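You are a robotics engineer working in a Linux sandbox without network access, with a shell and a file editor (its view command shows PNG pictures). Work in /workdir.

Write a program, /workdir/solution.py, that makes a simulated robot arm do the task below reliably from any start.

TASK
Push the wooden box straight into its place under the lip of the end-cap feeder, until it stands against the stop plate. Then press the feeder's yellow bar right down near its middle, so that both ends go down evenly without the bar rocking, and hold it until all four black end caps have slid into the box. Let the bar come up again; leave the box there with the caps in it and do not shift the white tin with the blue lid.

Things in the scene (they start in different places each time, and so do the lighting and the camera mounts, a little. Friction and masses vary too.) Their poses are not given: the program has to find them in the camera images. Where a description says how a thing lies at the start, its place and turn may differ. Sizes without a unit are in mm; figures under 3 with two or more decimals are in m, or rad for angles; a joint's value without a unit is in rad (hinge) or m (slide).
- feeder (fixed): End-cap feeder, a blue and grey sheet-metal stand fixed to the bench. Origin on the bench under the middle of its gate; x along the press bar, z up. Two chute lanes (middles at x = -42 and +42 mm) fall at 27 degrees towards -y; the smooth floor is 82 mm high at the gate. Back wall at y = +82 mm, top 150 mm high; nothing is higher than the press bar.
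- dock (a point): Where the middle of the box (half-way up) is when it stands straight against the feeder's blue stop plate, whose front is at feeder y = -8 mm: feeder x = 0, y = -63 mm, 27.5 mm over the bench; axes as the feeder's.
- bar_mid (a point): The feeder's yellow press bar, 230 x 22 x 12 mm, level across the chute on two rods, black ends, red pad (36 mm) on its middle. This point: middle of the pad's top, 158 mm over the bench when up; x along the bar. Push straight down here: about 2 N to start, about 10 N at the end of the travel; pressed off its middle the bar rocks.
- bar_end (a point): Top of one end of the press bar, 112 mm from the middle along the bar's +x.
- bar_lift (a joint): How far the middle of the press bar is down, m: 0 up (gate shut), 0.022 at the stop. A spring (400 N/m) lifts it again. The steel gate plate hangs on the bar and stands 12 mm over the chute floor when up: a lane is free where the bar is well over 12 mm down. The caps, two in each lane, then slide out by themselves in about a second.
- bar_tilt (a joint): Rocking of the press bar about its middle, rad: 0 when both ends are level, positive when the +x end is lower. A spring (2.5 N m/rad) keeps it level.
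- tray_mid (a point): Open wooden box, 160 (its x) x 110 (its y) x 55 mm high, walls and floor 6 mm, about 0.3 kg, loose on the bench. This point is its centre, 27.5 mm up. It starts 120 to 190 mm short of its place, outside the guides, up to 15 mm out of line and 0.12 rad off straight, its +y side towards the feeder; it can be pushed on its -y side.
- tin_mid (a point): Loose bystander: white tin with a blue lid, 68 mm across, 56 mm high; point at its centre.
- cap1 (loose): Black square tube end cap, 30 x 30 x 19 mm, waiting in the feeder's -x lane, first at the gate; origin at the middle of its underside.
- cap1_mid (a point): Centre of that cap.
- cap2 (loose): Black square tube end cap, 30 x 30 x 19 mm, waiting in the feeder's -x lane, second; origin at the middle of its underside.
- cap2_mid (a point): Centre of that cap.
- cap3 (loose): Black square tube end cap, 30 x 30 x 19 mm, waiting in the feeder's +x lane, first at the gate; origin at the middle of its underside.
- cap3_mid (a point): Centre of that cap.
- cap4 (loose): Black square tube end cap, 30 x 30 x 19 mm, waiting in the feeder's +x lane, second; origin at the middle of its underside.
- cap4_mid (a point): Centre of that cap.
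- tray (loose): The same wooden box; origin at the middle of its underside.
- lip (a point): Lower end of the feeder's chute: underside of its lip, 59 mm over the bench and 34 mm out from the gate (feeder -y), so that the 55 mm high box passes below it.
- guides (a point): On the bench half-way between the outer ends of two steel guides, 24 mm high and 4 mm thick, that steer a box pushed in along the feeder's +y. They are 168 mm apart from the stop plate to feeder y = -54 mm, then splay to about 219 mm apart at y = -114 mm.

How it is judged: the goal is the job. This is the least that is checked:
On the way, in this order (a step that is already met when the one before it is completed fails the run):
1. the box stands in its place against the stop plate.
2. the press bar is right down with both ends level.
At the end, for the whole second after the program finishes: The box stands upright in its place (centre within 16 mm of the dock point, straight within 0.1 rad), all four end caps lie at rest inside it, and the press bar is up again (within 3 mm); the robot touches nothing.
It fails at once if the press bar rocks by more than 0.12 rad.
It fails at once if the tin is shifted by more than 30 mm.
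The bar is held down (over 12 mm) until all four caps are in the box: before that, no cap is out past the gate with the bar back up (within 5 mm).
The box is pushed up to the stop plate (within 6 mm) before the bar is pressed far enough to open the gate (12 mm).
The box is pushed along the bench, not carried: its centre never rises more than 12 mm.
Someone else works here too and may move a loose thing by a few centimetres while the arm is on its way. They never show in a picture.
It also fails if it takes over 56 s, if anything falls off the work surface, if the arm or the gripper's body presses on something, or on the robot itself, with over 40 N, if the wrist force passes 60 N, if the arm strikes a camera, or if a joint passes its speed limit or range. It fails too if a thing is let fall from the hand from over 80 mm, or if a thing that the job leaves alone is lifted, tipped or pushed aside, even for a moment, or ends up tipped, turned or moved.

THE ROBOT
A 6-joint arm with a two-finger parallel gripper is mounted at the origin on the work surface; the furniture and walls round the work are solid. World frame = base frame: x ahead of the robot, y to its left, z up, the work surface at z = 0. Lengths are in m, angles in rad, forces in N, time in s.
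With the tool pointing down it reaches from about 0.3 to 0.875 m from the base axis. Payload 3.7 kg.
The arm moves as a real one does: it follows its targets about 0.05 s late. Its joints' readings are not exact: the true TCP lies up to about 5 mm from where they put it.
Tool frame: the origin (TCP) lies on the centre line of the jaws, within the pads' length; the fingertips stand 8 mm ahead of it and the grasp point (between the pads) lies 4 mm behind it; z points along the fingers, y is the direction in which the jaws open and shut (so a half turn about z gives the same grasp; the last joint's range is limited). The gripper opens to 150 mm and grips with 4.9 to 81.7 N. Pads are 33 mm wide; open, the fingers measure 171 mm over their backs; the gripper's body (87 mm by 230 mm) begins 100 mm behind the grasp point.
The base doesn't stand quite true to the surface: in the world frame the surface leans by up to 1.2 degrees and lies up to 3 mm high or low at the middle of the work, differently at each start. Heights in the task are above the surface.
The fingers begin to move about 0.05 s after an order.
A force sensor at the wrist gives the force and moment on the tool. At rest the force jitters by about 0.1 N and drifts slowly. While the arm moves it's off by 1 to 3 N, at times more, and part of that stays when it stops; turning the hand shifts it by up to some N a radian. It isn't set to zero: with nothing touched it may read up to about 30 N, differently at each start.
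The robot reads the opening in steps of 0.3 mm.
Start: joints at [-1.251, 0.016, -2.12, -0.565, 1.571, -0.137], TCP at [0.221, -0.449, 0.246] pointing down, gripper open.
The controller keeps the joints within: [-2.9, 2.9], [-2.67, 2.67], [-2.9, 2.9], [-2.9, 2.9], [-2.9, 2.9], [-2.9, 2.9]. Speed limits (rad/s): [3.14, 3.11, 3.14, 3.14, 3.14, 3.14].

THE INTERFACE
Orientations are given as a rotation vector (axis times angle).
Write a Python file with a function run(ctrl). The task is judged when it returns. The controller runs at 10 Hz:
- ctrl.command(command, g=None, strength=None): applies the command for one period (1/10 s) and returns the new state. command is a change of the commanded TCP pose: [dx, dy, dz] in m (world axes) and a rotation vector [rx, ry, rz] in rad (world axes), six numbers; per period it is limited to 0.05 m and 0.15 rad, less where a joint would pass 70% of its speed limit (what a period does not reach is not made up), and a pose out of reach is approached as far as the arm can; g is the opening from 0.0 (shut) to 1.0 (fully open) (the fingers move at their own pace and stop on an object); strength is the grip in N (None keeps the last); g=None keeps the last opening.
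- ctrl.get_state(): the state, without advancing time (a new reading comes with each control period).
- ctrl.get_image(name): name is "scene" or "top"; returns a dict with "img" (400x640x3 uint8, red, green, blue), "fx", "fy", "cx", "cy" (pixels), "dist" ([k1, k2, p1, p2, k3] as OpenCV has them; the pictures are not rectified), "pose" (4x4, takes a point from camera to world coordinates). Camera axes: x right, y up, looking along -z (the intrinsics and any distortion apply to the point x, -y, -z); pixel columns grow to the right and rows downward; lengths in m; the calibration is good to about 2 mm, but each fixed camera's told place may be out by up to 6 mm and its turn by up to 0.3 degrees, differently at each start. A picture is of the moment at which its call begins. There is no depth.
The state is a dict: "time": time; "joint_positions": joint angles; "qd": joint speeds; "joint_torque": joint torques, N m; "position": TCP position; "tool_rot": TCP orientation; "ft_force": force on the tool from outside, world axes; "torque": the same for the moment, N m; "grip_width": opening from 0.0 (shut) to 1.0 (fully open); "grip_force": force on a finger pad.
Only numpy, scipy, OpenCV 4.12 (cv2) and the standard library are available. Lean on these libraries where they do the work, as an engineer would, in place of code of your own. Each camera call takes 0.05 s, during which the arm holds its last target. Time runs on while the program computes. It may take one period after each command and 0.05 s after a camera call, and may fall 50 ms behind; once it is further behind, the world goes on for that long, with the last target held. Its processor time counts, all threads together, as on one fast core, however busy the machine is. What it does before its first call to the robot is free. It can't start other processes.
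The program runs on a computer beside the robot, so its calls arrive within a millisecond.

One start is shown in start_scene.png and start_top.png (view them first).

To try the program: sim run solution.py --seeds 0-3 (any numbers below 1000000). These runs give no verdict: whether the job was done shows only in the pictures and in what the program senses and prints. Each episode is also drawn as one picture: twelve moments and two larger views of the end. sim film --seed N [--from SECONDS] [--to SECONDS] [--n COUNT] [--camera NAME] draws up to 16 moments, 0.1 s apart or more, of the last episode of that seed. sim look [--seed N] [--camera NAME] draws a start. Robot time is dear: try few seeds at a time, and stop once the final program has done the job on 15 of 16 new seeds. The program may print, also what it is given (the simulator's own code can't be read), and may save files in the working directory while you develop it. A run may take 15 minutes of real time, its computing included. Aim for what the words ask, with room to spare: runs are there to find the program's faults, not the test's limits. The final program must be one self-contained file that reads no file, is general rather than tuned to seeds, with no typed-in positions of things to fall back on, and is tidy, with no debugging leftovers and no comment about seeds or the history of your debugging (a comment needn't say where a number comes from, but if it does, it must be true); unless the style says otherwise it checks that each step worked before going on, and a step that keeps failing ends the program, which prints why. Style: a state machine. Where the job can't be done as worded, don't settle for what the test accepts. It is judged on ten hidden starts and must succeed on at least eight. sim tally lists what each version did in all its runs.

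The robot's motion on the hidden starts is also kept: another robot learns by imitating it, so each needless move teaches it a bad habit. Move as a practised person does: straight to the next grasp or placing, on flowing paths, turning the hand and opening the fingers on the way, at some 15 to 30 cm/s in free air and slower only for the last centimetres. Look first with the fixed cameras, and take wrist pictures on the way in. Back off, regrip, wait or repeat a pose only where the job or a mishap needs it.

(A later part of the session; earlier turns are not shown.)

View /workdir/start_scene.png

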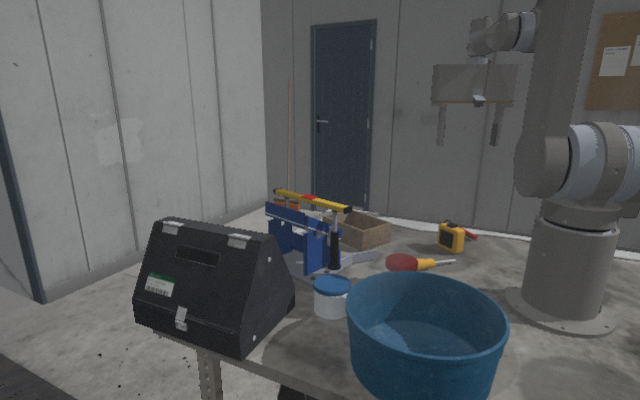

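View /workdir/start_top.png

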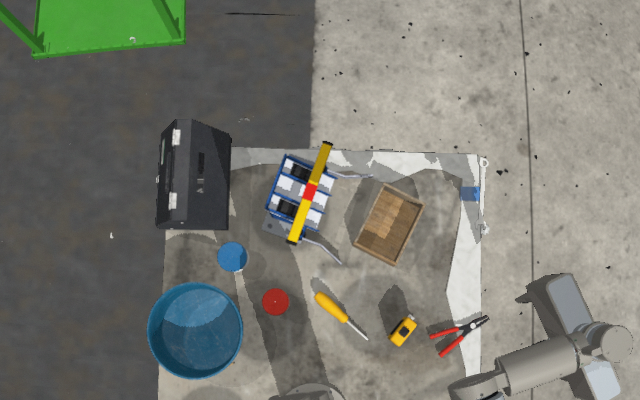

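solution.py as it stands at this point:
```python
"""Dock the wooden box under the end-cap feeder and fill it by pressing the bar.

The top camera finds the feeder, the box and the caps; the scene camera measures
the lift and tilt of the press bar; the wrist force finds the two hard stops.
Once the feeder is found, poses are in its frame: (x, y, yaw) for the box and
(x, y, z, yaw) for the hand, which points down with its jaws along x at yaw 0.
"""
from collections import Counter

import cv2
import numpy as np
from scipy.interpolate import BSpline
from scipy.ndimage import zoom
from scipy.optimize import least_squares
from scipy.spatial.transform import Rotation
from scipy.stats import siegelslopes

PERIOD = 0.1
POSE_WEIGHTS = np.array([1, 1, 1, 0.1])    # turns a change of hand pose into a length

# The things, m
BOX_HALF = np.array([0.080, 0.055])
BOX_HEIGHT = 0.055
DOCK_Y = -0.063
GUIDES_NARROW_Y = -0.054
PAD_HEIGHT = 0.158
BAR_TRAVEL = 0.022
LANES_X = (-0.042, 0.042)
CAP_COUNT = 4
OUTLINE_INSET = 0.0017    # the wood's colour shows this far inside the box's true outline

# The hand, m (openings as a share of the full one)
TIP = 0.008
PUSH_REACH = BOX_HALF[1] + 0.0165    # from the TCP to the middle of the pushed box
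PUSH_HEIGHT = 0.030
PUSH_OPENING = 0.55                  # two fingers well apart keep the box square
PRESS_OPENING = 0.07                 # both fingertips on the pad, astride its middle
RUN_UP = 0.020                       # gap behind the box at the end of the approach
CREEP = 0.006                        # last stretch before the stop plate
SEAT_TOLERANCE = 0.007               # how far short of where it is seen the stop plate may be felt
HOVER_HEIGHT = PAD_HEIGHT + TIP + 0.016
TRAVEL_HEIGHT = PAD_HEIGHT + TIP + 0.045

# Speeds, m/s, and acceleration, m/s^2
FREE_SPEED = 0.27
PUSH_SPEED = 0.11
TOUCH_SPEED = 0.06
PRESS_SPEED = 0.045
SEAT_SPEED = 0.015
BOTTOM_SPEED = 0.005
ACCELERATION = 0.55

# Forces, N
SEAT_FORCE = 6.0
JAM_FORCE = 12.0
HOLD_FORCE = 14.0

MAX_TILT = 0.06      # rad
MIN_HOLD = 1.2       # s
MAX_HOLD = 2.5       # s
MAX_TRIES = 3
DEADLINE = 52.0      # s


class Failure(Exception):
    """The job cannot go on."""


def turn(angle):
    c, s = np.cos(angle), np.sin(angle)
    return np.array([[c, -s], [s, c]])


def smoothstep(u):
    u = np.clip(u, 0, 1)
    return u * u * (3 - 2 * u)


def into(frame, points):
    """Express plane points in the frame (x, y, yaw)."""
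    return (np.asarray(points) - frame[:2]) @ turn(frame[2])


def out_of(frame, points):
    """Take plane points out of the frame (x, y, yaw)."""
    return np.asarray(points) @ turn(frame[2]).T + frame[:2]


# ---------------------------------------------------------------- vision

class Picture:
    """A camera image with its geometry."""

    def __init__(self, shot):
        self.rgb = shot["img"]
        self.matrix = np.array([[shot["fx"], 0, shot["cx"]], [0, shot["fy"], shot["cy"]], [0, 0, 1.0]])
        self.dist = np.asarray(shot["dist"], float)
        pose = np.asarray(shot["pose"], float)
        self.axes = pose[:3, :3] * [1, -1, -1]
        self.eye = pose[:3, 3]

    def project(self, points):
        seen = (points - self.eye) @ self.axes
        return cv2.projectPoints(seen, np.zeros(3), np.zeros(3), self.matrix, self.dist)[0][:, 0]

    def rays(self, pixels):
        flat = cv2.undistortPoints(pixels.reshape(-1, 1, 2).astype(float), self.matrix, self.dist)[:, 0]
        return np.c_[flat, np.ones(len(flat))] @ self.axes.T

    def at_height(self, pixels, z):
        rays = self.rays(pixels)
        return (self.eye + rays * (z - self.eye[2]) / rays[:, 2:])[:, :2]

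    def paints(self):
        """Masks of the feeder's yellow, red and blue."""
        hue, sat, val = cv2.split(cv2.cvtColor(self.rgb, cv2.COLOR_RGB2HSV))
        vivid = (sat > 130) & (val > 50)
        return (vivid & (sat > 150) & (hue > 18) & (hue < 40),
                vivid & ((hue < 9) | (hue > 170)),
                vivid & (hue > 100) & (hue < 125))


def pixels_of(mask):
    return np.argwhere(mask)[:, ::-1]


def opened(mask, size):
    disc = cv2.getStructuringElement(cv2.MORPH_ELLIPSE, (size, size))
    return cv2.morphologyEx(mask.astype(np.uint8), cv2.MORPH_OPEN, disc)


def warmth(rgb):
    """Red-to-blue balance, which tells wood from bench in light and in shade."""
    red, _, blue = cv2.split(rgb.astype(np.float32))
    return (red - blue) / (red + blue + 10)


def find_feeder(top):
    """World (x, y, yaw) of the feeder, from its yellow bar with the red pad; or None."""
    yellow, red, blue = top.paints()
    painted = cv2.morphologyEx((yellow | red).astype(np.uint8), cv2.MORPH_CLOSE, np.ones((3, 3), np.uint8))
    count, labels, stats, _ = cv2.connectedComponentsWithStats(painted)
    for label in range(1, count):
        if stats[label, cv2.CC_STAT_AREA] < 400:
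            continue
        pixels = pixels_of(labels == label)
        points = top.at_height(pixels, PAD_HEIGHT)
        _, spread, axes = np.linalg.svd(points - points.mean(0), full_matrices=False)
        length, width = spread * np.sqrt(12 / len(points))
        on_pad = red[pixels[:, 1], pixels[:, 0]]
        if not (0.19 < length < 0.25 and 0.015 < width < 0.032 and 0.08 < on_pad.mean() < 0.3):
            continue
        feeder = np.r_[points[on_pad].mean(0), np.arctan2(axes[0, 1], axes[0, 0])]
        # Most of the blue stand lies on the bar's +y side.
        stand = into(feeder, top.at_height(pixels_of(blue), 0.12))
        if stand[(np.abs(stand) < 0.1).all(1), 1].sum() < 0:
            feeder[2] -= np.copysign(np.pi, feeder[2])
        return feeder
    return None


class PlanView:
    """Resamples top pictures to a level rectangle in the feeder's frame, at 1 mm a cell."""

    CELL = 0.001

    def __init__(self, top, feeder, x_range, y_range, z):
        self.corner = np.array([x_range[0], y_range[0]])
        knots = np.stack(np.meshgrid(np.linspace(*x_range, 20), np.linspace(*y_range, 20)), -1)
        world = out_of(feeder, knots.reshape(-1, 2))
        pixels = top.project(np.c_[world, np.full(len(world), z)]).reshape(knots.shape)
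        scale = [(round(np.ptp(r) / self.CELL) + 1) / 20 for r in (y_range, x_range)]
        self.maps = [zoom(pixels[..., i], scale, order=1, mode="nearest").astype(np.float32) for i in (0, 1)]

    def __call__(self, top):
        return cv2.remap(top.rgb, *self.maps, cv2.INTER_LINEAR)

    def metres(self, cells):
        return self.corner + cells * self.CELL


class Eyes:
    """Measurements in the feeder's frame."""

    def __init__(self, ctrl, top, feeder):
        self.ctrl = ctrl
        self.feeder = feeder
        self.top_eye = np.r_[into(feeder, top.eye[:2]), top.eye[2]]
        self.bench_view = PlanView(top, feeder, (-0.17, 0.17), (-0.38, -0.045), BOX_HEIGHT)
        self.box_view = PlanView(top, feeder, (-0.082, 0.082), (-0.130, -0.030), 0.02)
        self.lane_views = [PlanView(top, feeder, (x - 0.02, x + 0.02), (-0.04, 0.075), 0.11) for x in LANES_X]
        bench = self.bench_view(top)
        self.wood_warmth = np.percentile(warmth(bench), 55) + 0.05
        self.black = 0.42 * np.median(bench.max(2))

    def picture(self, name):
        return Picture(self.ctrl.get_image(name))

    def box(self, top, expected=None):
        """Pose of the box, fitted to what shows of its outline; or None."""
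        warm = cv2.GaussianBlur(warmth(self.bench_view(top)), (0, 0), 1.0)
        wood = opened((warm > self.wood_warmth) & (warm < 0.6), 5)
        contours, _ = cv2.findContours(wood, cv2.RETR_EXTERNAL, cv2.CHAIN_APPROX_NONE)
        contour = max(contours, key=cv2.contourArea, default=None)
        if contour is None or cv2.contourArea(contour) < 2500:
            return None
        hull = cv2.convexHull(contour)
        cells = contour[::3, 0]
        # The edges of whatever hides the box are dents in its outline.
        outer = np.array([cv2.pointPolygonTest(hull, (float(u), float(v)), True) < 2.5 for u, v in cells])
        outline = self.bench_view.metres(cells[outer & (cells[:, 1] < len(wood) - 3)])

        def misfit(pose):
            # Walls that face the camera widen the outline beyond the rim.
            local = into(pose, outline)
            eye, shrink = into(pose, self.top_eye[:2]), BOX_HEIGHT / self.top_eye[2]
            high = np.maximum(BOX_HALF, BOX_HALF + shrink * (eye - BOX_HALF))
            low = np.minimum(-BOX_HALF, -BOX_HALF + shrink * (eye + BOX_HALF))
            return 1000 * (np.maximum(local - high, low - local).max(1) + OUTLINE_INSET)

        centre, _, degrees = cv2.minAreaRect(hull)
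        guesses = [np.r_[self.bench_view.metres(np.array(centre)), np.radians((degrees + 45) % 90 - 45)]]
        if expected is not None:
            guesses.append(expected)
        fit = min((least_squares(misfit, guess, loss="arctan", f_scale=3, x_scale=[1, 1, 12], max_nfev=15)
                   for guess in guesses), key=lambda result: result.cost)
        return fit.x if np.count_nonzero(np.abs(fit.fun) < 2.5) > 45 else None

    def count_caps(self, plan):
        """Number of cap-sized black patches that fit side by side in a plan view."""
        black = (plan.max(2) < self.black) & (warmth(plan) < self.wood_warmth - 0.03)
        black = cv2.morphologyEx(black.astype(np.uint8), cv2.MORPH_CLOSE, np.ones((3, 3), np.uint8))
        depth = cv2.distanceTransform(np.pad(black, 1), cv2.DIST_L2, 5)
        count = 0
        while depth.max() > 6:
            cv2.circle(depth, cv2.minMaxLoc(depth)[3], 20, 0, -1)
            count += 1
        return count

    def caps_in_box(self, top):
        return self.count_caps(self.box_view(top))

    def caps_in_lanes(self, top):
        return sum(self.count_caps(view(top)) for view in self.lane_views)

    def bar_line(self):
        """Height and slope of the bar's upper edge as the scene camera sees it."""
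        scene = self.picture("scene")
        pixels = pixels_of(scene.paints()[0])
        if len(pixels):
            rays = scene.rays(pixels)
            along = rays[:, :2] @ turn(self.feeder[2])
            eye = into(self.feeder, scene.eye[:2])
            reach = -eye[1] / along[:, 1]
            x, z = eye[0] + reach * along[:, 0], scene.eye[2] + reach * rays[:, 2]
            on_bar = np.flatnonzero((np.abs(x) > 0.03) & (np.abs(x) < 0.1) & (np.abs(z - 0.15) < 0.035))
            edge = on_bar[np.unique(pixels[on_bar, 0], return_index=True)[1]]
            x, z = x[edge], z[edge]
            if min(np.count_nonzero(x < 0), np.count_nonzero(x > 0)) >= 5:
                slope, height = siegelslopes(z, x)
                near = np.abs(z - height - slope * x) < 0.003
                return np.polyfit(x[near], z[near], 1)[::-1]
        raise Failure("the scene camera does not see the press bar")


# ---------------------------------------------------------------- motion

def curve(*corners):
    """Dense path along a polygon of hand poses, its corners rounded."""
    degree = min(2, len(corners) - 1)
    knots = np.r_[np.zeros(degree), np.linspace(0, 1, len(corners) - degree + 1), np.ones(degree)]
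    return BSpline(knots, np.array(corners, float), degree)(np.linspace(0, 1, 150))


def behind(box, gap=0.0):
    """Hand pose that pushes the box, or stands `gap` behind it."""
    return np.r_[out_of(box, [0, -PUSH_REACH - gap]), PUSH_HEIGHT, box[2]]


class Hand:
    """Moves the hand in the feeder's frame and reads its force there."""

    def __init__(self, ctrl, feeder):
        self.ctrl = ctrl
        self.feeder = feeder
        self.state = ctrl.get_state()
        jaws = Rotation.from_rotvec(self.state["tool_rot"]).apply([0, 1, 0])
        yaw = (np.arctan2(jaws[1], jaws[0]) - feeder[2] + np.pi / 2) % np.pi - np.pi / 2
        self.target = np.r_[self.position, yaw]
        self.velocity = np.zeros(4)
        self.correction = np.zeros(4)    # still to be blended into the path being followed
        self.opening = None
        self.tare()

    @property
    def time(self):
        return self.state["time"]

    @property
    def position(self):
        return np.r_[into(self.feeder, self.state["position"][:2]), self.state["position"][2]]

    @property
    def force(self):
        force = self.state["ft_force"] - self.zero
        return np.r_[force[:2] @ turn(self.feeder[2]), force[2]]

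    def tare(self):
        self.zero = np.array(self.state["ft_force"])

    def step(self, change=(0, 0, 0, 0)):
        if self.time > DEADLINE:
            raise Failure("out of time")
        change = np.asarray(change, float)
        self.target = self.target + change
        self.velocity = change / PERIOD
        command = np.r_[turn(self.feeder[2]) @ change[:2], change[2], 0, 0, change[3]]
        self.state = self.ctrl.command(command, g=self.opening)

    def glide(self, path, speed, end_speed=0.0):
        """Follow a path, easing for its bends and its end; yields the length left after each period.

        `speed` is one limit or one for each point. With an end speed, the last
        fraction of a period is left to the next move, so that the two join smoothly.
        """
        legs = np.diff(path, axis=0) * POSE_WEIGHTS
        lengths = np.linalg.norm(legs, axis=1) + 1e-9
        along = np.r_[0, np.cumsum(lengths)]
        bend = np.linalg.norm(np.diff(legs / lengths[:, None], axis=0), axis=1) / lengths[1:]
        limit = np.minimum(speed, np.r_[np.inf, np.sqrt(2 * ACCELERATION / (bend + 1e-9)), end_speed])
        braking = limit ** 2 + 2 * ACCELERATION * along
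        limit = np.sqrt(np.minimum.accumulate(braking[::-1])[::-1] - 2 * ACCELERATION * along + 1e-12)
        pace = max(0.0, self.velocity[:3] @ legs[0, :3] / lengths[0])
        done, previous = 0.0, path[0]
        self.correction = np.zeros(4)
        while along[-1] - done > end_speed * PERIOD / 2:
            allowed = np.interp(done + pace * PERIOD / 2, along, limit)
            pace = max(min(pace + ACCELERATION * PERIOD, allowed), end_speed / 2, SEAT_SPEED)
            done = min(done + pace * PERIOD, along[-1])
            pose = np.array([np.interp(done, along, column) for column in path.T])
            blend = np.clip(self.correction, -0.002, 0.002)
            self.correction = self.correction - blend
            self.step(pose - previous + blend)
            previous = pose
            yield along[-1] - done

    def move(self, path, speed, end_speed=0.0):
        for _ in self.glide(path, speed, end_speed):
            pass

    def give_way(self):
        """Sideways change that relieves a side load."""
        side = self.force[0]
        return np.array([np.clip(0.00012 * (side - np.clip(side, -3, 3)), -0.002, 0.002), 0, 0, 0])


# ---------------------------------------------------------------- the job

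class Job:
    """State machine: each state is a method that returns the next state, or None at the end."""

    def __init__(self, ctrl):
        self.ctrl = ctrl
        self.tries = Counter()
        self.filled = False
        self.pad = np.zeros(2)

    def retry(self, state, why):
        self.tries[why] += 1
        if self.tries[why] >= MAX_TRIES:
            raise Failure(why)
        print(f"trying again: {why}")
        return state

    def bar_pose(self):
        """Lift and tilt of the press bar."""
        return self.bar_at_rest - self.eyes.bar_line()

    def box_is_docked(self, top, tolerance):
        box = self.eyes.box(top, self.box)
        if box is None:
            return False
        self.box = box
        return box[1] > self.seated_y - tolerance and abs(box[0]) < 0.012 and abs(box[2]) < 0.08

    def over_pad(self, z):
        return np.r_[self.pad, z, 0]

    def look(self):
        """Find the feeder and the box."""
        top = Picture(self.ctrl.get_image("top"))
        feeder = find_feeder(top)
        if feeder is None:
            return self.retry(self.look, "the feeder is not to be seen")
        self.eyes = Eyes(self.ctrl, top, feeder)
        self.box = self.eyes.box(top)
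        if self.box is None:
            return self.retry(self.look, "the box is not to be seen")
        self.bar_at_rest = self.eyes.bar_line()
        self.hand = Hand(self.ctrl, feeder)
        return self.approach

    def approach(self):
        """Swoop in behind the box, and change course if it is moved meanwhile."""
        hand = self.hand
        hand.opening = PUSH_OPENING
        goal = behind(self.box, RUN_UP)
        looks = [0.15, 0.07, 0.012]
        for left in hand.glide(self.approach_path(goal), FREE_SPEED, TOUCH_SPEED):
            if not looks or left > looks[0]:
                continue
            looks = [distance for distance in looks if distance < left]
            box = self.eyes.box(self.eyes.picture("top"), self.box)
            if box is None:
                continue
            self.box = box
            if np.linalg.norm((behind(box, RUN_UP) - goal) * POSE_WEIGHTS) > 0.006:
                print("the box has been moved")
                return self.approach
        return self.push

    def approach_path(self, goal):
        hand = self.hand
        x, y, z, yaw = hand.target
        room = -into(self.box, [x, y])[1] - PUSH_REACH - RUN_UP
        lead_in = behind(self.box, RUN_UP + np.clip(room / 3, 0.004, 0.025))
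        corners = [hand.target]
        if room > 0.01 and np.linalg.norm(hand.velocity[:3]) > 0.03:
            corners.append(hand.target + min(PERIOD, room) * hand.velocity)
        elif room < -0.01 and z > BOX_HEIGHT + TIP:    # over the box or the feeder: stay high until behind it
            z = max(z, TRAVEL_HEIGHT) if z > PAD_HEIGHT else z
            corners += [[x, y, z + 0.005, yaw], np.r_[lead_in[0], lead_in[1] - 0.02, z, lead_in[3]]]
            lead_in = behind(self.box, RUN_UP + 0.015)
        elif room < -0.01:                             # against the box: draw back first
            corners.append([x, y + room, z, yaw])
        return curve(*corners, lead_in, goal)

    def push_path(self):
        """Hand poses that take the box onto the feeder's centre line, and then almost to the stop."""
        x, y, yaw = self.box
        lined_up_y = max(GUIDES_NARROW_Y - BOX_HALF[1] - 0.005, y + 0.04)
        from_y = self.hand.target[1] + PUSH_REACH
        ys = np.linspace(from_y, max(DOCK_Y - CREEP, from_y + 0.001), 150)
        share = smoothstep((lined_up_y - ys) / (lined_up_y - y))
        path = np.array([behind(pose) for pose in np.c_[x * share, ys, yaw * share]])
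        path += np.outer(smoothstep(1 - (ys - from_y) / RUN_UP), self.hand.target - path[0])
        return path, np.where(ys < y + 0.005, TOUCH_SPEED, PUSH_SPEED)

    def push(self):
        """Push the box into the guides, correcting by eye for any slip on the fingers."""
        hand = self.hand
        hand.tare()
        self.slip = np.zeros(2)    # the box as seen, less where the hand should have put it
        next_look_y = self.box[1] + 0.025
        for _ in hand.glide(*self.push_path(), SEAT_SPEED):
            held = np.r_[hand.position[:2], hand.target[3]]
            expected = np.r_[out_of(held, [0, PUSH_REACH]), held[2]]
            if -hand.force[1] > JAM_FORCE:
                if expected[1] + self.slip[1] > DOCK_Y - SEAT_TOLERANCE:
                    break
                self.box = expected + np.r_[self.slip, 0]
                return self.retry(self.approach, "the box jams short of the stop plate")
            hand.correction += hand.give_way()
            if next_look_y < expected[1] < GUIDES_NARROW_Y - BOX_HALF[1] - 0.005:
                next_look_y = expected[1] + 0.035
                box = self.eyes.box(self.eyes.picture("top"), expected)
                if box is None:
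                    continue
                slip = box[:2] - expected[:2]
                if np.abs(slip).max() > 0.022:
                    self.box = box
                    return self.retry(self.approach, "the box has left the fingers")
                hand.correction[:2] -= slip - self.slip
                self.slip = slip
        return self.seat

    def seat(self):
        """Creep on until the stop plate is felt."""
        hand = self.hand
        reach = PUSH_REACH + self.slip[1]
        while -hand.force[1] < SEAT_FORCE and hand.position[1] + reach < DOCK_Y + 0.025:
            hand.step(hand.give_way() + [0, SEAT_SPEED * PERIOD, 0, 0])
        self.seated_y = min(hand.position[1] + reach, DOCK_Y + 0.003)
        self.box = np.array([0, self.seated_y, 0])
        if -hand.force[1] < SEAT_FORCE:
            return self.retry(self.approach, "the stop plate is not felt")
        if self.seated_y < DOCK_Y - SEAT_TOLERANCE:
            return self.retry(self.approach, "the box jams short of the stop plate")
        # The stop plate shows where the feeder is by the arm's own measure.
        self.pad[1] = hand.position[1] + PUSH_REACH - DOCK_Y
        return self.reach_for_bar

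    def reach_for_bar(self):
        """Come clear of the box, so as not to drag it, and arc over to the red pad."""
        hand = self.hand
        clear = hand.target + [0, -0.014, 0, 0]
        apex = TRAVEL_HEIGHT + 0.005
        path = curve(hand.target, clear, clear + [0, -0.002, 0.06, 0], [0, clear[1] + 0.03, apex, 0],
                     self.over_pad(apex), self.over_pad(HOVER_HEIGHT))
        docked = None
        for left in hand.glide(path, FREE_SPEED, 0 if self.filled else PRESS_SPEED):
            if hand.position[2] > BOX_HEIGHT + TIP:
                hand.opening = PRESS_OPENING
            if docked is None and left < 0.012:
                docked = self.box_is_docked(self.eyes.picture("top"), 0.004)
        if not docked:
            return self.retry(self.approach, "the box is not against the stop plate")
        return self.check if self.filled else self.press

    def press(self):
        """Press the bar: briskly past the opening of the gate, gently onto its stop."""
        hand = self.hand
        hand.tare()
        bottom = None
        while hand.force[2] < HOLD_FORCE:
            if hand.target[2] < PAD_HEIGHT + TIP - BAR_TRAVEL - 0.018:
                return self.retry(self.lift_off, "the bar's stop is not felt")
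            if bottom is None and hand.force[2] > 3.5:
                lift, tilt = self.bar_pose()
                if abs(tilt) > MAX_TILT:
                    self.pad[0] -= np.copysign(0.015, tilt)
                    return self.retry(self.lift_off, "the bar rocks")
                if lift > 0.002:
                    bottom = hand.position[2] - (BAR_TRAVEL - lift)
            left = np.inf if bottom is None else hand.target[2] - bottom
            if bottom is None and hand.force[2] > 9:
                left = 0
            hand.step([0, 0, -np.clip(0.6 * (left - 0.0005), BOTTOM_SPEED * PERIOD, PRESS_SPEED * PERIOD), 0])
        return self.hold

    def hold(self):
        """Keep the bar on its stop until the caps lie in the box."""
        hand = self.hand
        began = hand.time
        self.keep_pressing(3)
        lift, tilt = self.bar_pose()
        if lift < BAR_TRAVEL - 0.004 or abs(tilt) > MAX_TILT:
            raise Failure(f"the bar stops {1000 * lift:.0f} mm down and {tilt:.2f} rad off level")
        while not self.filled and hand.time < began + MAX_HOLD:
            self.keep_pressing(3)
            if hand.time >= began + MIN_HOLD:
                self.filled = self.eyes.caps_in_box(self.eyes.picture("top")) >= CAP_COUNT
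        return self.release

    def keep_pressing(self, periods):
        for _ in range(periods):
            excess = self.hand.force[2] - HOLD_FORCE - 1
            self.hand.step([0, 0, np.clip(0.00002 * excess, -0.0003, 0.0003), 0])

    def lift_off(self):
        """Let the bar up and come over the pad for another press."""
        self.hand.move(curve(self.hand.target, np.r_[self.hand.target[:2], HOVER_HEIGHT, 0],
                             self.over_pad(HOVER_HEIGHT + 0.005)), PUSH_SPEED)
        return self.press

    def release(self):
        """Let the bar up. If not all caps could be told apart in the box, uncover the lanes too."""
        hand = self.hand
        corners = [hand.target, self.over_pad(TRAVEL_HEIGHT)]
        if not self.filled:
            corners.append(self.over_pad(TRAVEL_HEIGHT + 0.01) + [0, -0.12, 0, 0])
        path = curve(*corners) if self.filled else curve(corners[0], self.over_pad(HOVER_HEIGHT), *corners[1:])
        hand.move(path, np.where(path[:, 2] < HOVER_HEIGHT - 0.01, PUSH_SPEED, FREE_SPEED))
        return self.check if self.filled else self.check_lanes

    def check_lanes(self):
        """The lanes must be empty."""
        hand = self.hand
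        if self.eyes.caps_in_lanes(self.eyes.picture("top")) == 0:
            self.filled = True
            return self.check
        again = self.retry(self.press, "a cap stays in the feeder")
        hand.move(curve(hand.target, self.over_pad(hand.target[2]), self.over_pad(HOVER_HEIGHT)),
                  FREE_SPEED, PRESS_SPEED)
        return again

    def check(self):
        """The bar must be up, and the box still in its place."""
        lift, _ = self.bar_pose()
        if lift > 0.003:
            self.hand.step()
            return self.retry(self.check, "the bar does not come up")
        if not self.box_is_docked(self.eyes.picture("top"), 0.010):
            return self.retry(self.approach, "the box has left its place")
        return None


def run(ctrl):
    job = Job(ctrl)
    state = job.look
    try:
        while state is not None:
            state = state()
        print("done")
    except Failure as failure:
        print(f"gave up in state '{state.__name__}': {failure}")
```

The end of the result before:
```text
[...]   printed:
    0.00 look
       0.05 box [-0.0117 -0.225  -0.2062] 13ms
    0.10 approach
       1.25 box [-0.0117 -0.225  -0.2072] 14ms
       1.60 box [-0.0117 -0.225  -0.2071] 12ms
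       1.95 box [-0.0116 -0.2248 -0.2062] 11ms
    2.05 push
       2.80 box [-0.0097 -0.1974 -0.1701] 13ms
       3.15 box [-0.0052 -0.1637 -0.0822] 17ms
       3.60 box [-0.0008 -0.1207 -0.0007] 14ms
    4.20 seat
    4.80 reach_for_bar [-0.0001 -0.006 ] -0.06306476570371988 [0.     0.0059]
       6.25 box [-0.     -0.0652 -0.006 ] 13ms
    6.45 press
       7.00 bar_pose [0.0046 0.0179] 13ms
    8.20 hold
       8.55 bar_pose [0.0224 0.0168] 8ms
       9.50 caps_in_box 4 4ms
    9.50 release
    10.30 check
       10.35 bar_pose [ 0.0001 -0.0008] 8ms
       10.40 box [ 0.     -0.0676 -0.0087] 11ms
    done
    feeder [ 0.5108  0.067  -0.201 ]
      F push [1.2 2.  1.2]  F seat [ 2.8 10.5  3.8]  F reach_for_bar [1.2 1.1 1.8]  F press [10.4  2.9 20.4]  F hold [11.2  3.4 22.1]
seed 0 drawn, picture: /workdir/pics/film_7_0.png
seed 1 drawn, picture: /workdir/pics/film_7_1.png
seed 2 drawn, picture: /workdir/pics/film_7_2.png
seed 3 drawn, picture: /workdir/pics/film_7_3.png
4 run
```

```bash
cd /workdir; python3 -c "
import pickle,numpy as np
np.set_printoptions(precision=1,suppress=True,linewidth=200)
L=pickle.load(open('data/r0.5108.pkl','rb'));p=None
for t,n,T,P,F in L['steps']:
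  print('%.2f'%t,n[:5],T*1000,P*1000,F,'' if p is None else '%.0f'%(np.linalg.norm((T-p)[:3])*1e4));p=T
L=pickle.load(open('data/r0.5071.pkl','rb'))
for t,n,T,P,F in L['steps']:
  if 3.7<t<5.2: print('%.2f'%t,n[:5],T*1000,P*1000,F)
"
```

View /workdir/pics/film_7_3.png

```text
0.20 appro [-179.3 -559.6  242.8  644.4] [-180.3 -562.5  246. ] [ 0.  -0.6  1.5] 
0.30 appro [-174.7 -552.7  236.1  617.6] [-176.8 -557.6  241.4] [-0.8 -0.  -0.5] 107
0.40 appro [-168.  -542.2  226.1  577.5] [-171.1 -548.6  232.7] [-0.3 -0.1  0.1] 160
0.50 appro [-158.9 -528.3  212.7  524.1] [-163.  -536.3  221. ] [-0.7 -2.   0.9] 213
0.60 appro [-147.8 -511.1  196.3  458.6] [-152.8 -520.7  206. ] [-0.5  0.6  1.3] 262
0.70 appro [-136.7 -493.9  180.   393.4] [-141.8 -502.7  188.9] [0.3 0.8 0.1] 262
0.80 appro [-125.6 -476.6  163.8  328.3] [-130.6 -485.2  172.4] [-0.5  0.5 -1.7] 262
0.90 appro [-114.6 -459.2  147.5  263.6] [-119.4 -467.9  156.2] [ 0.3  1.4 -0.9] 262
1.00 appro [-103.5 -441.7  131.4  199.1] [-108.3 -450.5  140. ] [-0.2  0.4 -0.6] 262
1.10 appro [ -92.5 -424.1  115.4  135. ] [ -97.2 -433.   123.9] [ 0.8  0.2 -1. ] 262
1.20 appro [ -81.5 -406.4   99.4   71.3] [ -86.2 -415.3  107.9] [ 0.1 -0.4 -0.7] 262
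1.35 appro [ -70.5 -388.5   83.7    8.3] [ -75.1 -398.1   92.5] [-0.4 -2.4  3.2] 263
1.45 appro [ -59.6 -370.4   68.2  -53.7] [ -63.6 -380.6   77.7] [ 1.9 -0.5  0.3] 263
1.55 appro [ -48.8 -351.9   53.1 -113.9] [ -53.5 -361.3   60.9] [ 0.9 -1.7 -0.7] 262
1.70 appro [ -40.7 -337.2   42.  -158.3] [ -44.6 -344.1   47.1] [ 0.3 -1.1  2.2] 202
1.80 appro [ -34.8 -325.7   34.4 -188.5] [ -37.8 -331.1   38.1] [ 0.5 -0.4 -0.7] 150
1.90 appro [ -31.3 -317.6   30.6 -203.9] [ -33.7 -320.6   31.3] [ 0.4 -0.5 -1.6] 96
2.05 appro [ -30.4 -314.6   30.  -206.2] [ -31.3 -315.6   29.7] [-0.3 -0.5 -0.2] 32
2.15 push [ -29.6 -308.6   30.  -206.2] [ -29.6 -312.5   30.3] [ 0.1 -0.2  0.4] 60
2.25 push [ -28.1 -302.8   30.  -206.2] [ -28.5 -306.3   30.4] [0.6 0.5 0.3] 60
2.35 push [ -26.7 -297.    30.  -206.2] [ -27.  -300.    30.4] [0.6 0.8 0. ] 60
2.45 push [ -26.2 -291.    30.  -205.5] [ -25.9 -294.    30.5] [ 0.3 -0.2  0.3] 60
2.55 push [ -25.  -280.2   30.  -196.2] [ -25.4 -285.9   30.4] [-0.4 -0.4  0.5] 110
2.65 push [ -22.7 -269.6   30.  -178.3] [ -23.9 -274.6   30.3] [ 1.   0.4 -0.4] 108
2.75 push [ -19.7 -259.2   30.  -154.6] [ -21.4 -263.7   30.4] [ 0.8 -0.2  0.2] 107
2.90 push [ -16.9 -247.1   30.  -127.6] [ -18.1 -253.    30.7] [-0.5 -1.5 -0.9] 124
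3.00 push [ -13.3 -235.2   30.   -99.3] [ -14.9 -241.    30.8] [-0.1 -0.5 -0.2] 125
3.10 push [  -9.8 -224.8   30.   -71.3] [ -11.  -229.3   31. ] [-1.2 -0.6  0. ] 110
3.25 push [  -6.5 -213.3   30.   -45.3] [  -7.6 -219.    30.8] [ 0.4 -2.   0.5] 120
3.35 push [  -3.6 -202.9   30.   -23.2] [  -4.7 -208.    30.6] [ 0.3 -0.9  0.2] 108
3.45 push [  -1.6 -192.2   30.    -7.2] [  -2.1 -197.1   30.5] [-0.4 -0.3  0.6] 109
3.55 push [  -0.7 -181.3   30.    -0.1] [  -0.7 -186.2   30.4] [-0.3  0.5  1. ] 110
3.70 push [   0.1 -170.    30.     0. ] [  -0.3 -175.4   30.3] [ 0.6 -1.3  1. ] 113
3.80 push [   0.1 -159.    30.     0. ] [   0.3 -164.4   30.4] [0.8 0.5 0.6] 110
3.90 push [   0.1 -148.    30.     0. ] [   0.1 -153.    30.3] [ 0.6 -0.3  1. ] 110
4.00 push [   0.1 -138.5   30.     0. ] [   0.1 -142.5   30.3] [ 0.7 -0.9  1.2] 95
4.10 push [   0.1 -137.    30.     0. ] [   0.1 -136.5   30.3] [0.3 0.4 0.8] 15
4.20 push [   0.1 -134.5   30.     0. ] [   0.1 -135.5   30.3] [ 0.8 -0.5  0.8] 25
4.30 seat [   0.1 -133.    30.     0. ] [   0.2 -134.    30.3] [ 0.5 -0.3  0.7] 15
4.40 seat [   0.1 -131.5   30.     0. ] [   0.2 -132.6   30.3] [ 0.4 -0.5  0.8] 15
4.50 seat [   0.1 -130.    30.     0. ] [   0.2 -131.    30.3] [ 0.2 -0.4  0.6] 15
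4.60 seat [   0.1 -128.5   30.     0. ] [   0.2 -129.4   30.3] [ 0.3 -0.4  0.9] 15
4.70 seat [   0.1 -127.    30.     0. ] [   0.2 -128.7   30.4] [-1.2 -5.1  2.5] 15
4.80 seat [   0.1 -125.5   30.     0. ] [   0.2 -128.6   30.4] [ -2.8 -10.5   3.8] 15
4.90 reach [   0.1 -130.8   31.3    0. ] [   0.1 -128.8   30.4] [ 0.7 -0.6  0.3] 54
5.00 reach [   0.1 -137.3   39.9    0. ] [  -1.7 -133.    33. ] [ 0.2  0.2 -1.6] 108
5.10 reach [   0.1 -140.3   56.1    0. ] [  -2.3 -138.3   44.9] [ 0.1 -1.1 -1.2] 164
5.20 reach [   0.1 -139.9   78.     0. ] [  -1.9 -139.8   64.7] [-0.1  0.1 -0.9] 220
5.30 reach [   0.1 -136.2  104.8    0. ] [  -1.4 -138.3   89.8] [ 1.2  0.1 -1.6] 270
5.40 reach [   0.1 -130.8  131.2    0. ] [  -0.5 -133.8  118.2] [0.8 0.9 0.8] 270
5.50 reach [   0.  -124.3  157.4    0. ] [  -0.1 -127.7  145.2] [ 0.5 -0.1 -0.3] 270
5.60 reach [   0.  -113.9  182.3    0. ] [   0.  -119.4  171.1] [0.7 0.3 0.3] 269
5.70 reach [  0.  -96.3 202.5   0. ] [   0.5 -105.7  194.5] [-0.4  0.9  1.8] 268
5.80 reach [  0.  -72.5 213.7   0. ] [  1.4 -84.8 211.5] [ 0.3 -0.3  0.7] 263
5.90 reach [ -0.  -45.7 215.9  -0. ] [  1.5 -59.  218.5] [-1.   0.4  1.1] 269
6.00 reach [ -0.  -20.8 212.5  -0. ] [  0.4 -32.5 217. ] [-0.9  0.  -0.1] 251
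6.10 reach [ -0.   -3.7 204.1  -0. ] [  0.  -10.9 210.2] [0.6 0.3 0.2] 190
6.20 reach [ -0.    4.1 193.   -0. ] [  0.4   1.8 200.3] [ 0.2 -0.1  0.6] 136
6.35 reach [ -0.    5.8 185.   -0. ] [ -0.2   5.2 189.3] [0.2 0.8 0.3] 82
6.45 reach [ -0.    5.9 182.   -0. ] [ -0.    5.4 183.7] [ 0.5  0.1 -0.5] 30
6.55 press [ -0.    5.9 177.5  -0. ] [  0.3   5.4 180.5] [-0.3  0.3  0.8] 45
6.65 press [ -0.    5.9 173.   -0. ] [  0.5   5.4 176.1] [-0.1  0.9  0.4] 45
6.75 press [ -0.    5.9 168.5  -0. ] [  0.2   5.5 171.1] [0.2 0.8 0.9] 45
6.85 press [ -0.    5.9 164.   -0. ] [  0.2   5.6 166.4] [-0.6 -0.2  2.6] 45
6.95 press [ -0.    5.9 159.5  -0. ] [  0.4   5.7 162.2] [-1.7 -0.5  4. ] 45
7.10 press [ -0.    5.9 155.   -0. ] [  0.6   5.7 158.1] [-3.5 -1.3  6.1] 45
7.20 press [ -0.    5.9 150.5  -0. ] [  0.7   5.8 153.8] [-2.5 -1.3  7.5] 45
7.30 press [ -0.    5.9 147.4  -0. ] [  0.8   5.8 149.9] [-2.3 -0.8  8.7] 31
7.40 press [ -0.    5.9 146.2  -0. ] [  1.    5.9 147.8] [-2.4 -0.6  9.3] 12
7.50 press [ -0.    5.9 145.7  -0. ] [  1.1   5.9 147.3] [-2.5 -0.7  9.9] 5
7.60 press [ -0.    5.9 145.2  -0. ] [  1.1   5.9 147. ] [-3.2 -1.  10.2] 5
7.70 press [ -0.    5.9 144.7  -0. ] [  1.1   6.  146.6] [-3.2 -1.  10.3] 5
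7.80 press [ -0.    5.9 144.2  -0. ] [  1.1   6.  146.1] [-3.4 -1.2 10.5] 5
7.90 press [ -0.    5.9 143.7  -0. ] [  1.2   6.  145.6] [-3.6 -1.  10.9] 5
8.00 press [ -0.    5.9 143.2  -0. ] [  1.2   6.  145.1] [-3.6 -0.9 10.9] 5
8.10 press [ -0.    5.9 142.7  -0. ] [  1.2   6.  144.6] [-3.6 -0.9 11.1] 5
8.20 press [ -0.    5.9 142.2  -0. ] [  1.3   6.  144.4] [-10.4  -2.9  20.4] 5
8.30 hold [ -0.    5.9 142.3  -0. ] [  1.3   6.  144.4] [-11.2  -3.3  21.9] 1
8.40 hold [ -0.    5.9 142.4  -0. ] [  1.3   6.  144.4] [-11.1  -3.3  21.9] 1
8.50 hold [ -0.    5.9 142.6  -0. ] [  1.3   6.  144.4] [-11.2  -3.4  21.8] 1
8.65 hold [ -0.    5.9 142.7  -0. ] [  1.3   6.  144.4] [-11.1  -3.4  21.9] 1
8.75 hold [ -0.    5.9 142.8  -0. ] [  1.3   6.  144.4] [-11.   -3.3  21.8] 1
8.85 hold [ -0.    5.9 143.   -0. ] [  1.3   6.  144.4] [-10.6  -3.3  22.1] 1
8.95 hold [ -0.    5.9 143.1  -0. ] [  1.2   6.  144.4] [-8.  -2.6 19.3] 1
9.05 hold [ -0.    5.9 143.2  -0. ] [  1.2   6.  144.4] [-7.  -2.3 17.9] 1
9.15 hold [ -0.    5.9 143.3  -0. ] [  1.2   6.  144.4] [-6.4 -2.3 17.3] 1
9.25 hold [ -0.    5.9 143.3  -0. ] [  1.2   6.  144.4] [-6.1 -2.2 16.8] 0
9.35 hold [ -0.    5.9 143.3  -0. ] [  1.2   6.  144.5] [-5.7 -2.1 16.3] 0
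9.45 hold [ -0.    5.9 143.4  -0. ] [  1.2   6.  144.5] [-5.3 -2.2 16. ] 0
9.60 relea [ -0.    5.9 148.9  -0. ] [  1.1   6.  146.3] [ 1.2 -0.8  9.9] 55
9.70 relea [ -0.    5.9 159.9  -0. ] [  0.8   5.9 154. ] [ 2.9 -0.8  6.4] 110
9.80 relea [ -0.    5.9 170.9  -0. ] [  0.5   5.8 165.3] [ 1.1 -0.3  3. ] 110
9.90 relea [ -0.    5.9 187.4  -0. ] [ -1.4   5.4 176.8] [-0.  -0.3  0.1] 165
10.00 relea [ -0.    5.9 200.4  -0. ] [ -0.4   5.6 193.1] [0.1 0.  0.3] 130
10.10 relea [ -0.    5.9 207.1  -0. ] [  0.6   5.9 204.7] [0.3 0.6 1.4] 67
10.20 relea [ -0.    5.9 209.5  -0. ] [  0.2   5.8 208.6] [-0.1  0.2  1.1] 24
10.30 relea [  0.    5.9 211.   -0. ] [ -0.6   5.7 209.2] [-0.1 -0.2  0.5] 15
3.75 push [  -1.2 -145.6   30.     0. ] [  -0.9 -145.6   30.8] [-0.2  0.5  0.6]
3.85 push [  -1.2 -144.2   30.     0. ] [  -0.9 -145.1   30.7] [-0.3 -0.2  0.9]
3.95 seat [  -1.2 -142.7   30.     0. ] [  -0.9 -144.1   30.7] [ 0.1 -0.   0.7]
4.05 seat [  -1.2 -141.2   30.     0. ] [  -0.8 -142.6   30.7] [ 0.6 -0.2  0.2]
4.15 seat [  -1.2 -139.7   30.     0. ] [  -0.8 -141.    30.7] [-0.3 -0.2  0.6]
4.25 seat [  -1.2 -138.2   30.     0. ] [  -0.8 -139.4   30.8] [ 0.  -0.   0.6]
4.35 seat [  -1.2 -136.7   30.     0. ] [  -0.8 -137.8   30.7] [-0.  -0.1  0.4]
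4.45 seat [  -1.2 -135.2   30.     0. ] [  -0.8 -136.3   30.7] [0.  0.2 0.7]
4.55 seat [  -1.2 -133.7   30.     0. ] [  -0.7 -135.8   30.8] [-0.5 -6.3  2.1]
4.65 reach [  -1.2 -139.    31.3    0. ] [  -0.9 -136.1   30.8] [0.1 1.1 0.1]
4.75 reach [  -1.2 -145.5   39.9    0. ] [  -2.2 -141.6   33.7] [ 0.2  0.7 -1.1]
4.85 reach [  -1.2 -148.5   56.1    0. ] [  -3.4 -147.1   45.4] [-0.5  0.9 -1.7]
4.95 reach [  -1.2 -148.1   78.     0. ] [  -3.2 -148.6   65. ] [-0.2  0.7 -1.5]
5.05 reach [  -1.  -144.4  104.8    0. ] [  -2.6 -147.1   90.2] [-0.8 -0.1 -1.4]
5.15 reach [  -0.8 -139.   131.2    0. ] [  -1.3 -142.5  118.6] [-0.1 -0.9 -0.5]
```

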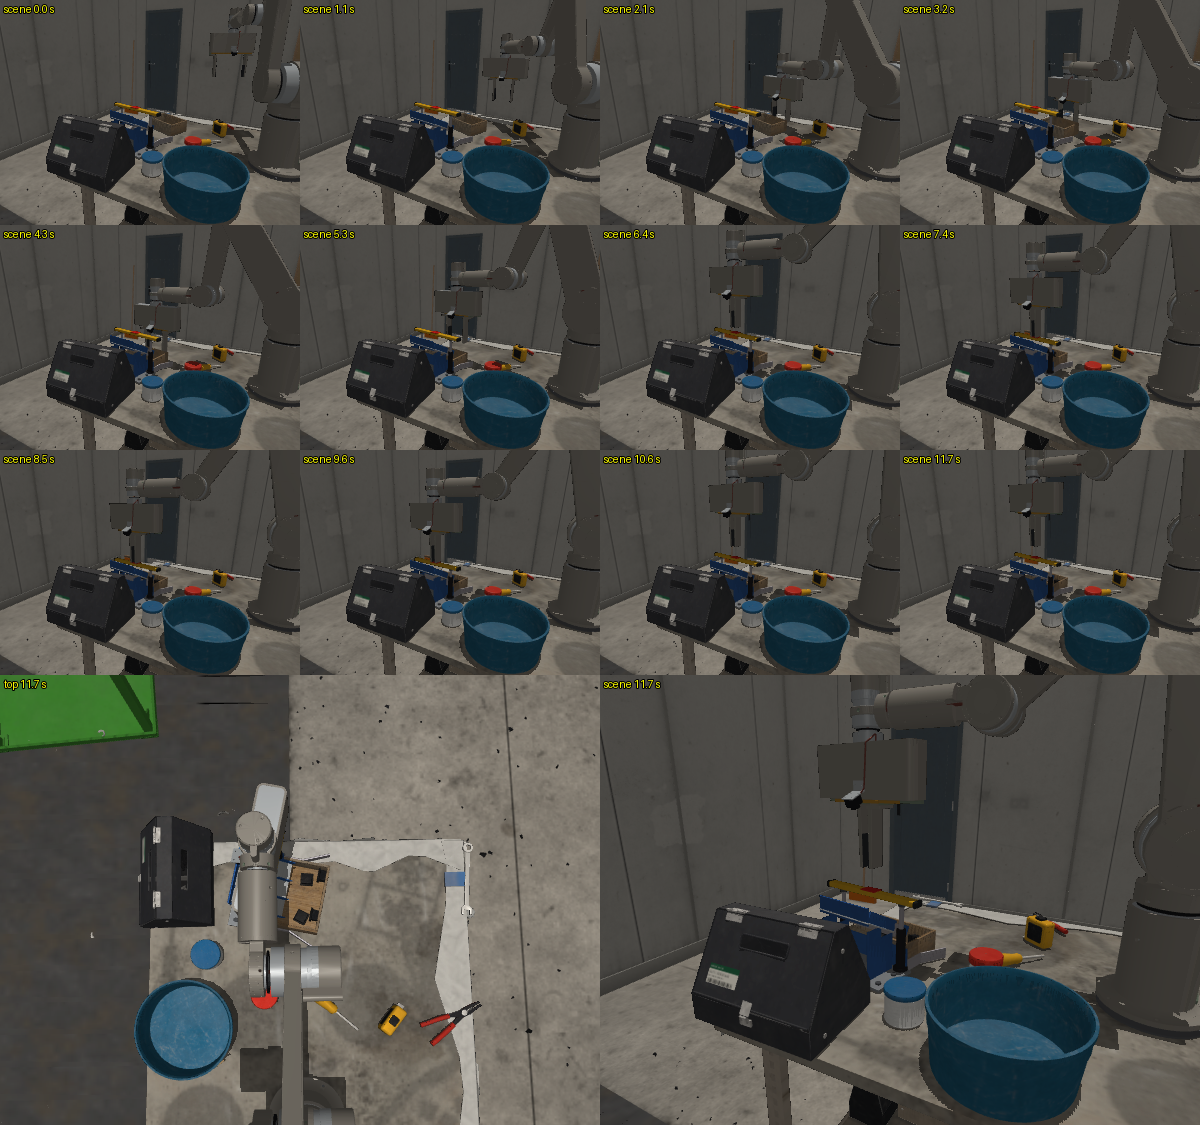

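```bash
cd /workdir; python3 - <<'E'
s=open('solution.py').read()
s=s.replace("while along[-1] - done > end_speed * PERIOD / 2:","while along[-1] - done > max(end_speed * PERIOD, 1e-6):")
s=s.replace("end_speed / 2, SEAT_SPEED)","SEAT_SPEED)")
s=s.replace("return box[1] > self.seated_y - tolerance","return box[1] > DOCK_Y - tolerance")
s=s.replace('''        self.seated_y = min(hand.position[1] + reach, DOCK_Y + 0.003)
        self.box = np.array([0, self.seated_y, 0])
''','''        self.box = np.array([0, hand.position[1] + reach, 0])
''').replace("if self.seated_y < DOCK_Y - SEAT_TOLERANCE","if self.box[1] < DOCK_Y - SEAT_TOLERANCE")
s=s.replace('''"top"), 0.004)''','''"top"), 0.007)''').replace('''"top"), 0.010)''','''"top"), 0.013)''')
s=s.replace("bottom = hand.position[2] - (BAR_TRAVEL - lift)","bottom = hand.position[2] - (BAR_TRAVEL - lift) - SAG").replace("0.6 * (left - 0.0005)","0.6 * left")
s=s.replace("HOVER_HEIGHT =","SAG = 0.001                          # the arm gives at least this much under the bar's spring\nHOVER_HEIGHT =",1)
s=s.replace("looks = [0.15, 0.07, 0.012]","looks = [0.15, 0.07, 0.016]").replace("left < 0.012:","left < 0.014:")
open('solution.py','w').write(s)
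E
sed -i 's/self.seated_y/self.box/' tail.py
cat solution.py tail.py > dev.py; sim run dev.py --seeds 4-11 | grep -v drawn
```

```text
seed 4: ran (11.1 s)
  peaks (forces smoothed over 0.04 s; joint_speed as a share of its limit): {'wrist_N': 28.91, 'joint_speed': 0.43}
  printed:
    0.00 look
       0.05 box [-0.0003 -0.2307 -0.1982] 8ms
    0.10 approach
       1.05 box [-0.0002 -0.2308 -0.1985] 11ms
       1.40 box [-0.0003 -0.2307 -0.1992] 9ms
       1.75 box [-0.0002 -0.2307 -0.1983] 8ms
    1.75 push
       2.60 box [-0.0003 -0.2026 -0.1678] 14ms
       2.95 box [-0.0004 -0.164  -0.1007] 14ms
       3.40 box [-0.0004 -0.1216 -0.0206] 19ms
    4.00 seat
    4.50 reach_for_bar [ 0.0009 -0.0008] [ 0.     -0.0637  0.    ] [0.     0.0002]
       5.95 box [ 0.0003 -0.0676 -0.0047] 12ms
    6.05 press
       6.60 bar_pose [ 0.0064 -0.0108] 10ms
    7.60 hold
       7.95 bar_pose [ 0.0235 -0.0139] 7ms
       8.90 caps_in_box 4 2ms
    8.90 release
    9.70 check
       9.75 bar_pose [ 0.0007 -0.008 ] 7ms
       9.80 box [ 0.0005 -0.0726 -0.0003] 14ms
    done
    feeder [ 0.4987  0.0138 -0.4128]
      F push [1.1 2.2 2. ]  F seat [1.1 8.  1.5]  F reach_for_bar [1.2 1.2 3. ]  F press [14.1  6.1 22.2]  F hold [15.   6.7 23.8]
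seed 5: stopped at 6.99 s: the force at the wrist passed 60 N (6.99 s)
  peaks (forces smoothed over 0.04 s; joint_speed as a share of its limit): {'wrist_N': 62.24, 'joint_speed': 0.35}
  printed:
    0.00 look
       0.05 box [-0.0132 -0.2059 -0.1489] 12ms
    0.10 approach
       1.05 box [-0.0132 -0.2061 -0.1471] 14ms
       1.40 box [-0.0133 -0.2061 -0.1534] 13ms
       1.75 box [-0.0132 -0.2058 -0.1484] 11ms
    1.85 push
       2.60 box [-0.0098 -0.1769 -0.121 ] 15ms
       3.05 box [-0.0023 -0.1345 -0.0289] 12ms
    3.75 seat
    4.35 reach_for_bar [ 0.0006 -0.0009] [ 0.     -0.0627  0.    ] [0.     0.0012]
       5.80 box [ 0.0003 -0.0648 -0.0026] 22ms
    5.90 press
       6.65 bar_pose [0.005  0.0182] 10ms
    6.95 hold
    feeder [ 0.5    -0.0195 -0.1884]
      F push [1.3 2.  2.1]  F seat [1.3 8.9 0.4]  F reach_for_bar [2.4 2.6 1.6]  F press [26.   1.1 44.2]
seed 6: ran (16.95 s, 0.05 s of it while the program computed)
  peaks (forces smoothed over 0.04 s; joint_speed as a share of its limit): {'wrist_N': 24.0, 'joint_speed': 0.45}
  printed:
    0.00 look
       0.05 box [-0.0099 -0.1946 -0.2098] 9ms
    0.10 approach
       0.95 box [-0.0099 -0.1946 -0.2094] 13ms
       1.30 box [-0.0099 -0.1946 -0.209 ] 14ms
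       1.65 box [-0.0098 -0.1947 -0.2093] 17ms
    1.75 push
       2.50 box [-0.0076 -0.1677 -0.1499] 11ms
       2.95 box [-0.0015 -0.1248 -0.0116] 19ms
    3.55 seat
    3.95 reach_for_bar [-0.0002 -0.0033] [ 0.     -0.0655  0.    ] [0.     0.0008]
       5.40 box [-0.0008 -0.067   0.0027] 15ms
    5.50 press
       6.15 bar_pose [ 0.0096 -0.0039] 10ms
    6.85 hold
       7.20 bar_pose [ 0.0223 -0.0089] 6ms
       8.15 caps_in_box 0 5ms
       8.50 caps_in_box 0 3ms
       8.85 caps_in_box 0 3ms
       9.20 caps_in_box 1 5ms
       9.55 caps_in_box 0 4ms
    9.55 release
    11.05 check_lanes
       11.10 caps_in_lanes 0 5ms
    11.10 check
       11.15 bar_pose [0.0002 0.0007] 6ms
       11.20 box None 13ms
    trying again: the box has left its place
    11.20 approach
       11.95 box [-0.0009 -0.0697  0.0055] 13ms
       12.30 box [-0.0008 -0.0697  0.0069] 12ms
       12.55 box [-0.0008 -0.0695  0.0072] 10ms
    12.65 push
    13.05 seat
    13.75 reach_for_bar [0. 0.] [ 0.     -0.0625  0.    ] [0.     0.0005]
       15.20 box [-0.0007 -0.0672  0.0048] 19ms
    15.50 check
       15.55 bar_pose [0.0004 0.0013] 13ms
       15.60 box [-0.0007 -0.0673  0.0037] 15ms
    done
    feeder [ 0.4929 -0.0667 -0.4226]
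      F push [1.2 1.9 2.1]  F seat [1.9 9.1 1.8]  F reach_for_bar [1.5 2.4 2.9]  F press [11.4  2.3 16.8]  F hold [12.8  3.3 19.1]
seed 7: ran (10.7 s)
  peaks (forces smoothed over 0.04 s; joint_speed as a share of its limit): {'wrist_N': 30.01, 'joint_speed': 0.44}
  printed:
    0.00 look
       0.05 box [-0.0032 -0.2356 -0.2181] 11ms
    0.10 approach
       0.85 box [-0.0032 -0.2358 -0.2183] 13ms
       1.20 box [-0.0032 -0.2358 -0.2207] 16ms
       1.55 box [-0.0033 -0.2356 -0.2169] 14ms
    1.65 push
       2.40 box [-0.0024 -0.2031 -0.186 ] 15ms
       2.85 box [-0.0009 -0.162  -0.0826] 18ms
       3.30 box [-0.0001 -0.1185 -0.0115] 15ms
    3.90 seat
    4.60 reach_for_bar [0.0011 0.0009] [ 0.     -0.0617  0.    ] [0.     0.0004]
       6.05 box [ 0.0004 -0.0644 -0.0015] 14ms
    6.15 press
       6.80 bar_pose [0.0046 0.0184] 10ms
    7.20 hold
       7.55 bar_pose [0.0182 0.0006] 10ms
       8.50 caps_in_box 4 2ms
    8.50 release
    9.30 check
       9.35 bar_pose [-0.0034  0.0039] 8ms
       9.40 box [ 0.0003 -0.0689 -0.0064] 16ms
    done
    feeder [ 0.4597 -0.0571 -0.3772]
      F push [2.1 1.5 1.4]  F seat [ 1.7 10.3  1.3]  F reach_for_bar [2.3 1.6 1.6]  F press [ 8.6  0.6 20.7]  F hold [12.6  1.4 26. ]
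seed 8: ran (10.8 s)
  peaks (forces smoothed over 0.04 s; joint_speed as a share of its limit): {'wrist_N': 26.87, 'joint_speed': 0.38}
  printed:
    0.00 look
       0.05 box [-0.0136 -0.2315 -0.0646] 10ms
    0.10 approach
       0.95 box [-0.0136 -0.2316 -0.0647] 11ms
       1.30 box [-0.0137 -0.2316 -0.0664] 13ms
       1.55 box [-0.0136 -0.2316 -0.0658] 11ms
    1.65 push
       2.50 box [-0.0107 -0.2027 -0.0565] 14ms
       2.85 box [-0.0056 -0.1656 -0.0332] 15ms
       3.30 box [ 0.0001 -0.1215 -0.0074] 13ms
    3.90 seat
    4.30 reach_for_bar [ 0.0008 -0.0048] [ 0.     -0.0664  0.    ] [0.     0.0014]
       5.75 box [-0.     -0.0671 -0.0013] 19ms
    5.85 press
       6.50 bar_pose [0.0078 0.0065] 12ms
    7.30 hold
       7.65 bar_pose [0.0227 0.0066] 7ms
       8.60 caps_in_box 4 3ms
    8.60 release
    9.40 check
       9.45 bar_pose [0.0004 0.0012] 9ms
       9.50 box [-0.0002 -0.0708 -0.0084] 16ms
    done
    feeder [ 0.4888 -0.0514 -0.3102]
      F push [1.  1.4 1.7]  F seat [ 2.  10.8  2. ]  F reach_for_bar [1.  2.1 1.8]  F press [13.2  1.9 20.2]  F hold [14.1  2.5 21.8]
seed 9: ran (10.8 s)
  peaks (forces smoothed over 0.04 s; joint_speed as a share of its limit): {'wrist_N': 25.07, 'joint_speed': 0.38}
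  printed:
    0.00 look
       0.05 box [ 0.     -0.2352 -0.2348] 12ms
    0.10 approach
       1.05 box [-0.0001 -0.2351 -0.2359] 16ms
       1.40 box [-0.     -0.2352 -0.2328] 14ms
       1.75 box [-0.     -0.2352 -0.2336] 14ms
    1.75 push
       2.60 box [ 0.0001 -0.2002 -0.1975] 13ms
       3.05 box [-0.0005 -0.1601 -0.0775] 14ms
       3.50 box [-0.0007 -0.1166 -0.0026] 9ms
    4.00 seat
    4.40 reach_for_bar [0.0007 0.0011] [ 0.     -0.0671  0.    ] [ 0.     -0.0052]
       5.85 box [-0.0003 -0.0676 -0.003 ] 10ms
    5.95 press
       6.60 bar_pose [ 0.0065 -0.0247] 8ms
    7.30 hold
       7.65 bar_pose [ 0.0214 -0.0281] 10ms
       8.60 caps_in_box 4 2ms
    8.60 release
    9.40 check
       9.45 bar_pose [-0.0003 -0.0229] 9ms
       9.50 box [-0.0003 -0.0697  0.0011] 11ms
    done
    feeder [ 0.5102 -0.0375 -0.2049]
      F push [1.  1.7 1.3]  F seat [0.7 9.1 2.5]  F reach_for_bar [1.9 1.3 1.7]  F press [11.8  1.9 18.8]  F hold [12.8  1.6 20.6]
seed 10: ran (11.0 s)
  peaks (forces smoothed over 0.04 s; joint_speed as a share of its limit): {'wrist_N': 30.48, 'joint_speed': 0.4}
  printed:
    0.00 look
       0.05 box [-0.0107 -0.2448 -0.1806] 13ms
    0.10 approach
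       1.05 box [-0.0107 -0.245  -0.1806] 16ms
       1.30 box [-0.0107 -0.2448 -0.185 ] 13ms
       1.65 box [-0.0107 -0.2445 -0.1824] 16ms
    1.75 push
       2.50 box [-0.009  -0.2174 -0.1702] 11ms
       2.95 box [-0.0051 -0.1747 -0.0916] 13ms
       3.40 box [-0.0007 -0.1319 -0.0188] 14ms
    4.10 seat
    4.60 reach_for_bar [0.0015 0.0023] [ 0.     -0.0632  0.    ] [ 0.     -0.0025]
       6.05 box [-0.     -0.0656 -0.0012] 14ms
    6.15 press
       6.80 bar_pose [ 0.0091 -0.0055] 9ms
    7.50 hold
       7.85 bar_pose [ 0.0219 -0.012 ] 7ms
       8.80 caps_in_box 4 2ms
    8.80 release
    9.60 check
       9.65 bar_pose [-0.      0.0001] 9ms
       9.70 box [ 0.0001 -0.0676 -0.    ] 14ms
    done
    feeder [ 0.4687  0.0132 -0.2028]
      F push [1.3 1.8 2.1]  F seat [1.9 6.2 1.7]  F reach_for_bar [2.2 1.6 2.7]  F press [15.4  1.5 23.3]  F hold [16.7  1.8 25.4]
seed 11: ran (12.7 s)
  peaks (forces smoothed over 0.04 s; joint_speed as a share of its limit): {'wrist_N': 26.82, 'joint_speed': 0.45}
  printed:
    0.00 look
       0.05 box [-0.01   -0.1926 -0.209 ] 10ms
    0.10 approach
       1.05 box [-0.01   -0.1926 -0.2085] 13ms
       1.40 box [-0.0101 -0.1925 -0.2101] 11ms
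       1.75 box [-0.01   -0.1924 -0.2117] 14ms
    1.85 push
       2.60 box [-0.008  -0.1689 -0.1575] 21ms
       3.05 box [-0.0014 -0.123  -0.0122] 10ms
    3.65 seat
    4.05 reach_for_bar [-0.0005 -0.006 ] [ 0.     -0.0652  0.    ] [0.     0.0038]
       5.50 box [-0.0006 -0.0666  0.0017] 12ms
    5.60 press
       6.35 bar_pose [0.0091 0.0153] 8ms
    7.05 hold
       7.40 bar_pose [0.0219 0.0152] 7ms
       8.35 caps_in_box 3 3ms
       8.70 caps_in_box 3 4ms
       9.05 caps_in_box 3 5ms
       9.40 caps_in_box 3 1ms
       9.75 caps_in_box 3 2ms
    9.75 release
    11.25 check_lanes
       11.30 caps_in_lanes 0 2ms
    11.30 check
       11.35 bar_pose [0.     0.0004] 9ms
       11.40 box [-0.0009 -0.0434  0.0115] 17ms
    done
    feeder [ 0.4708 -0.0014 -0.4282]
      F push [1.9 7.6 1.1]  F seat [0.5 6.9 0.4]  F reach_for_bar [1.7 2.4 2.4]  F press [11.6  4.3 20.4]  F hold [12.5  4.9 22.5]
8 run
```

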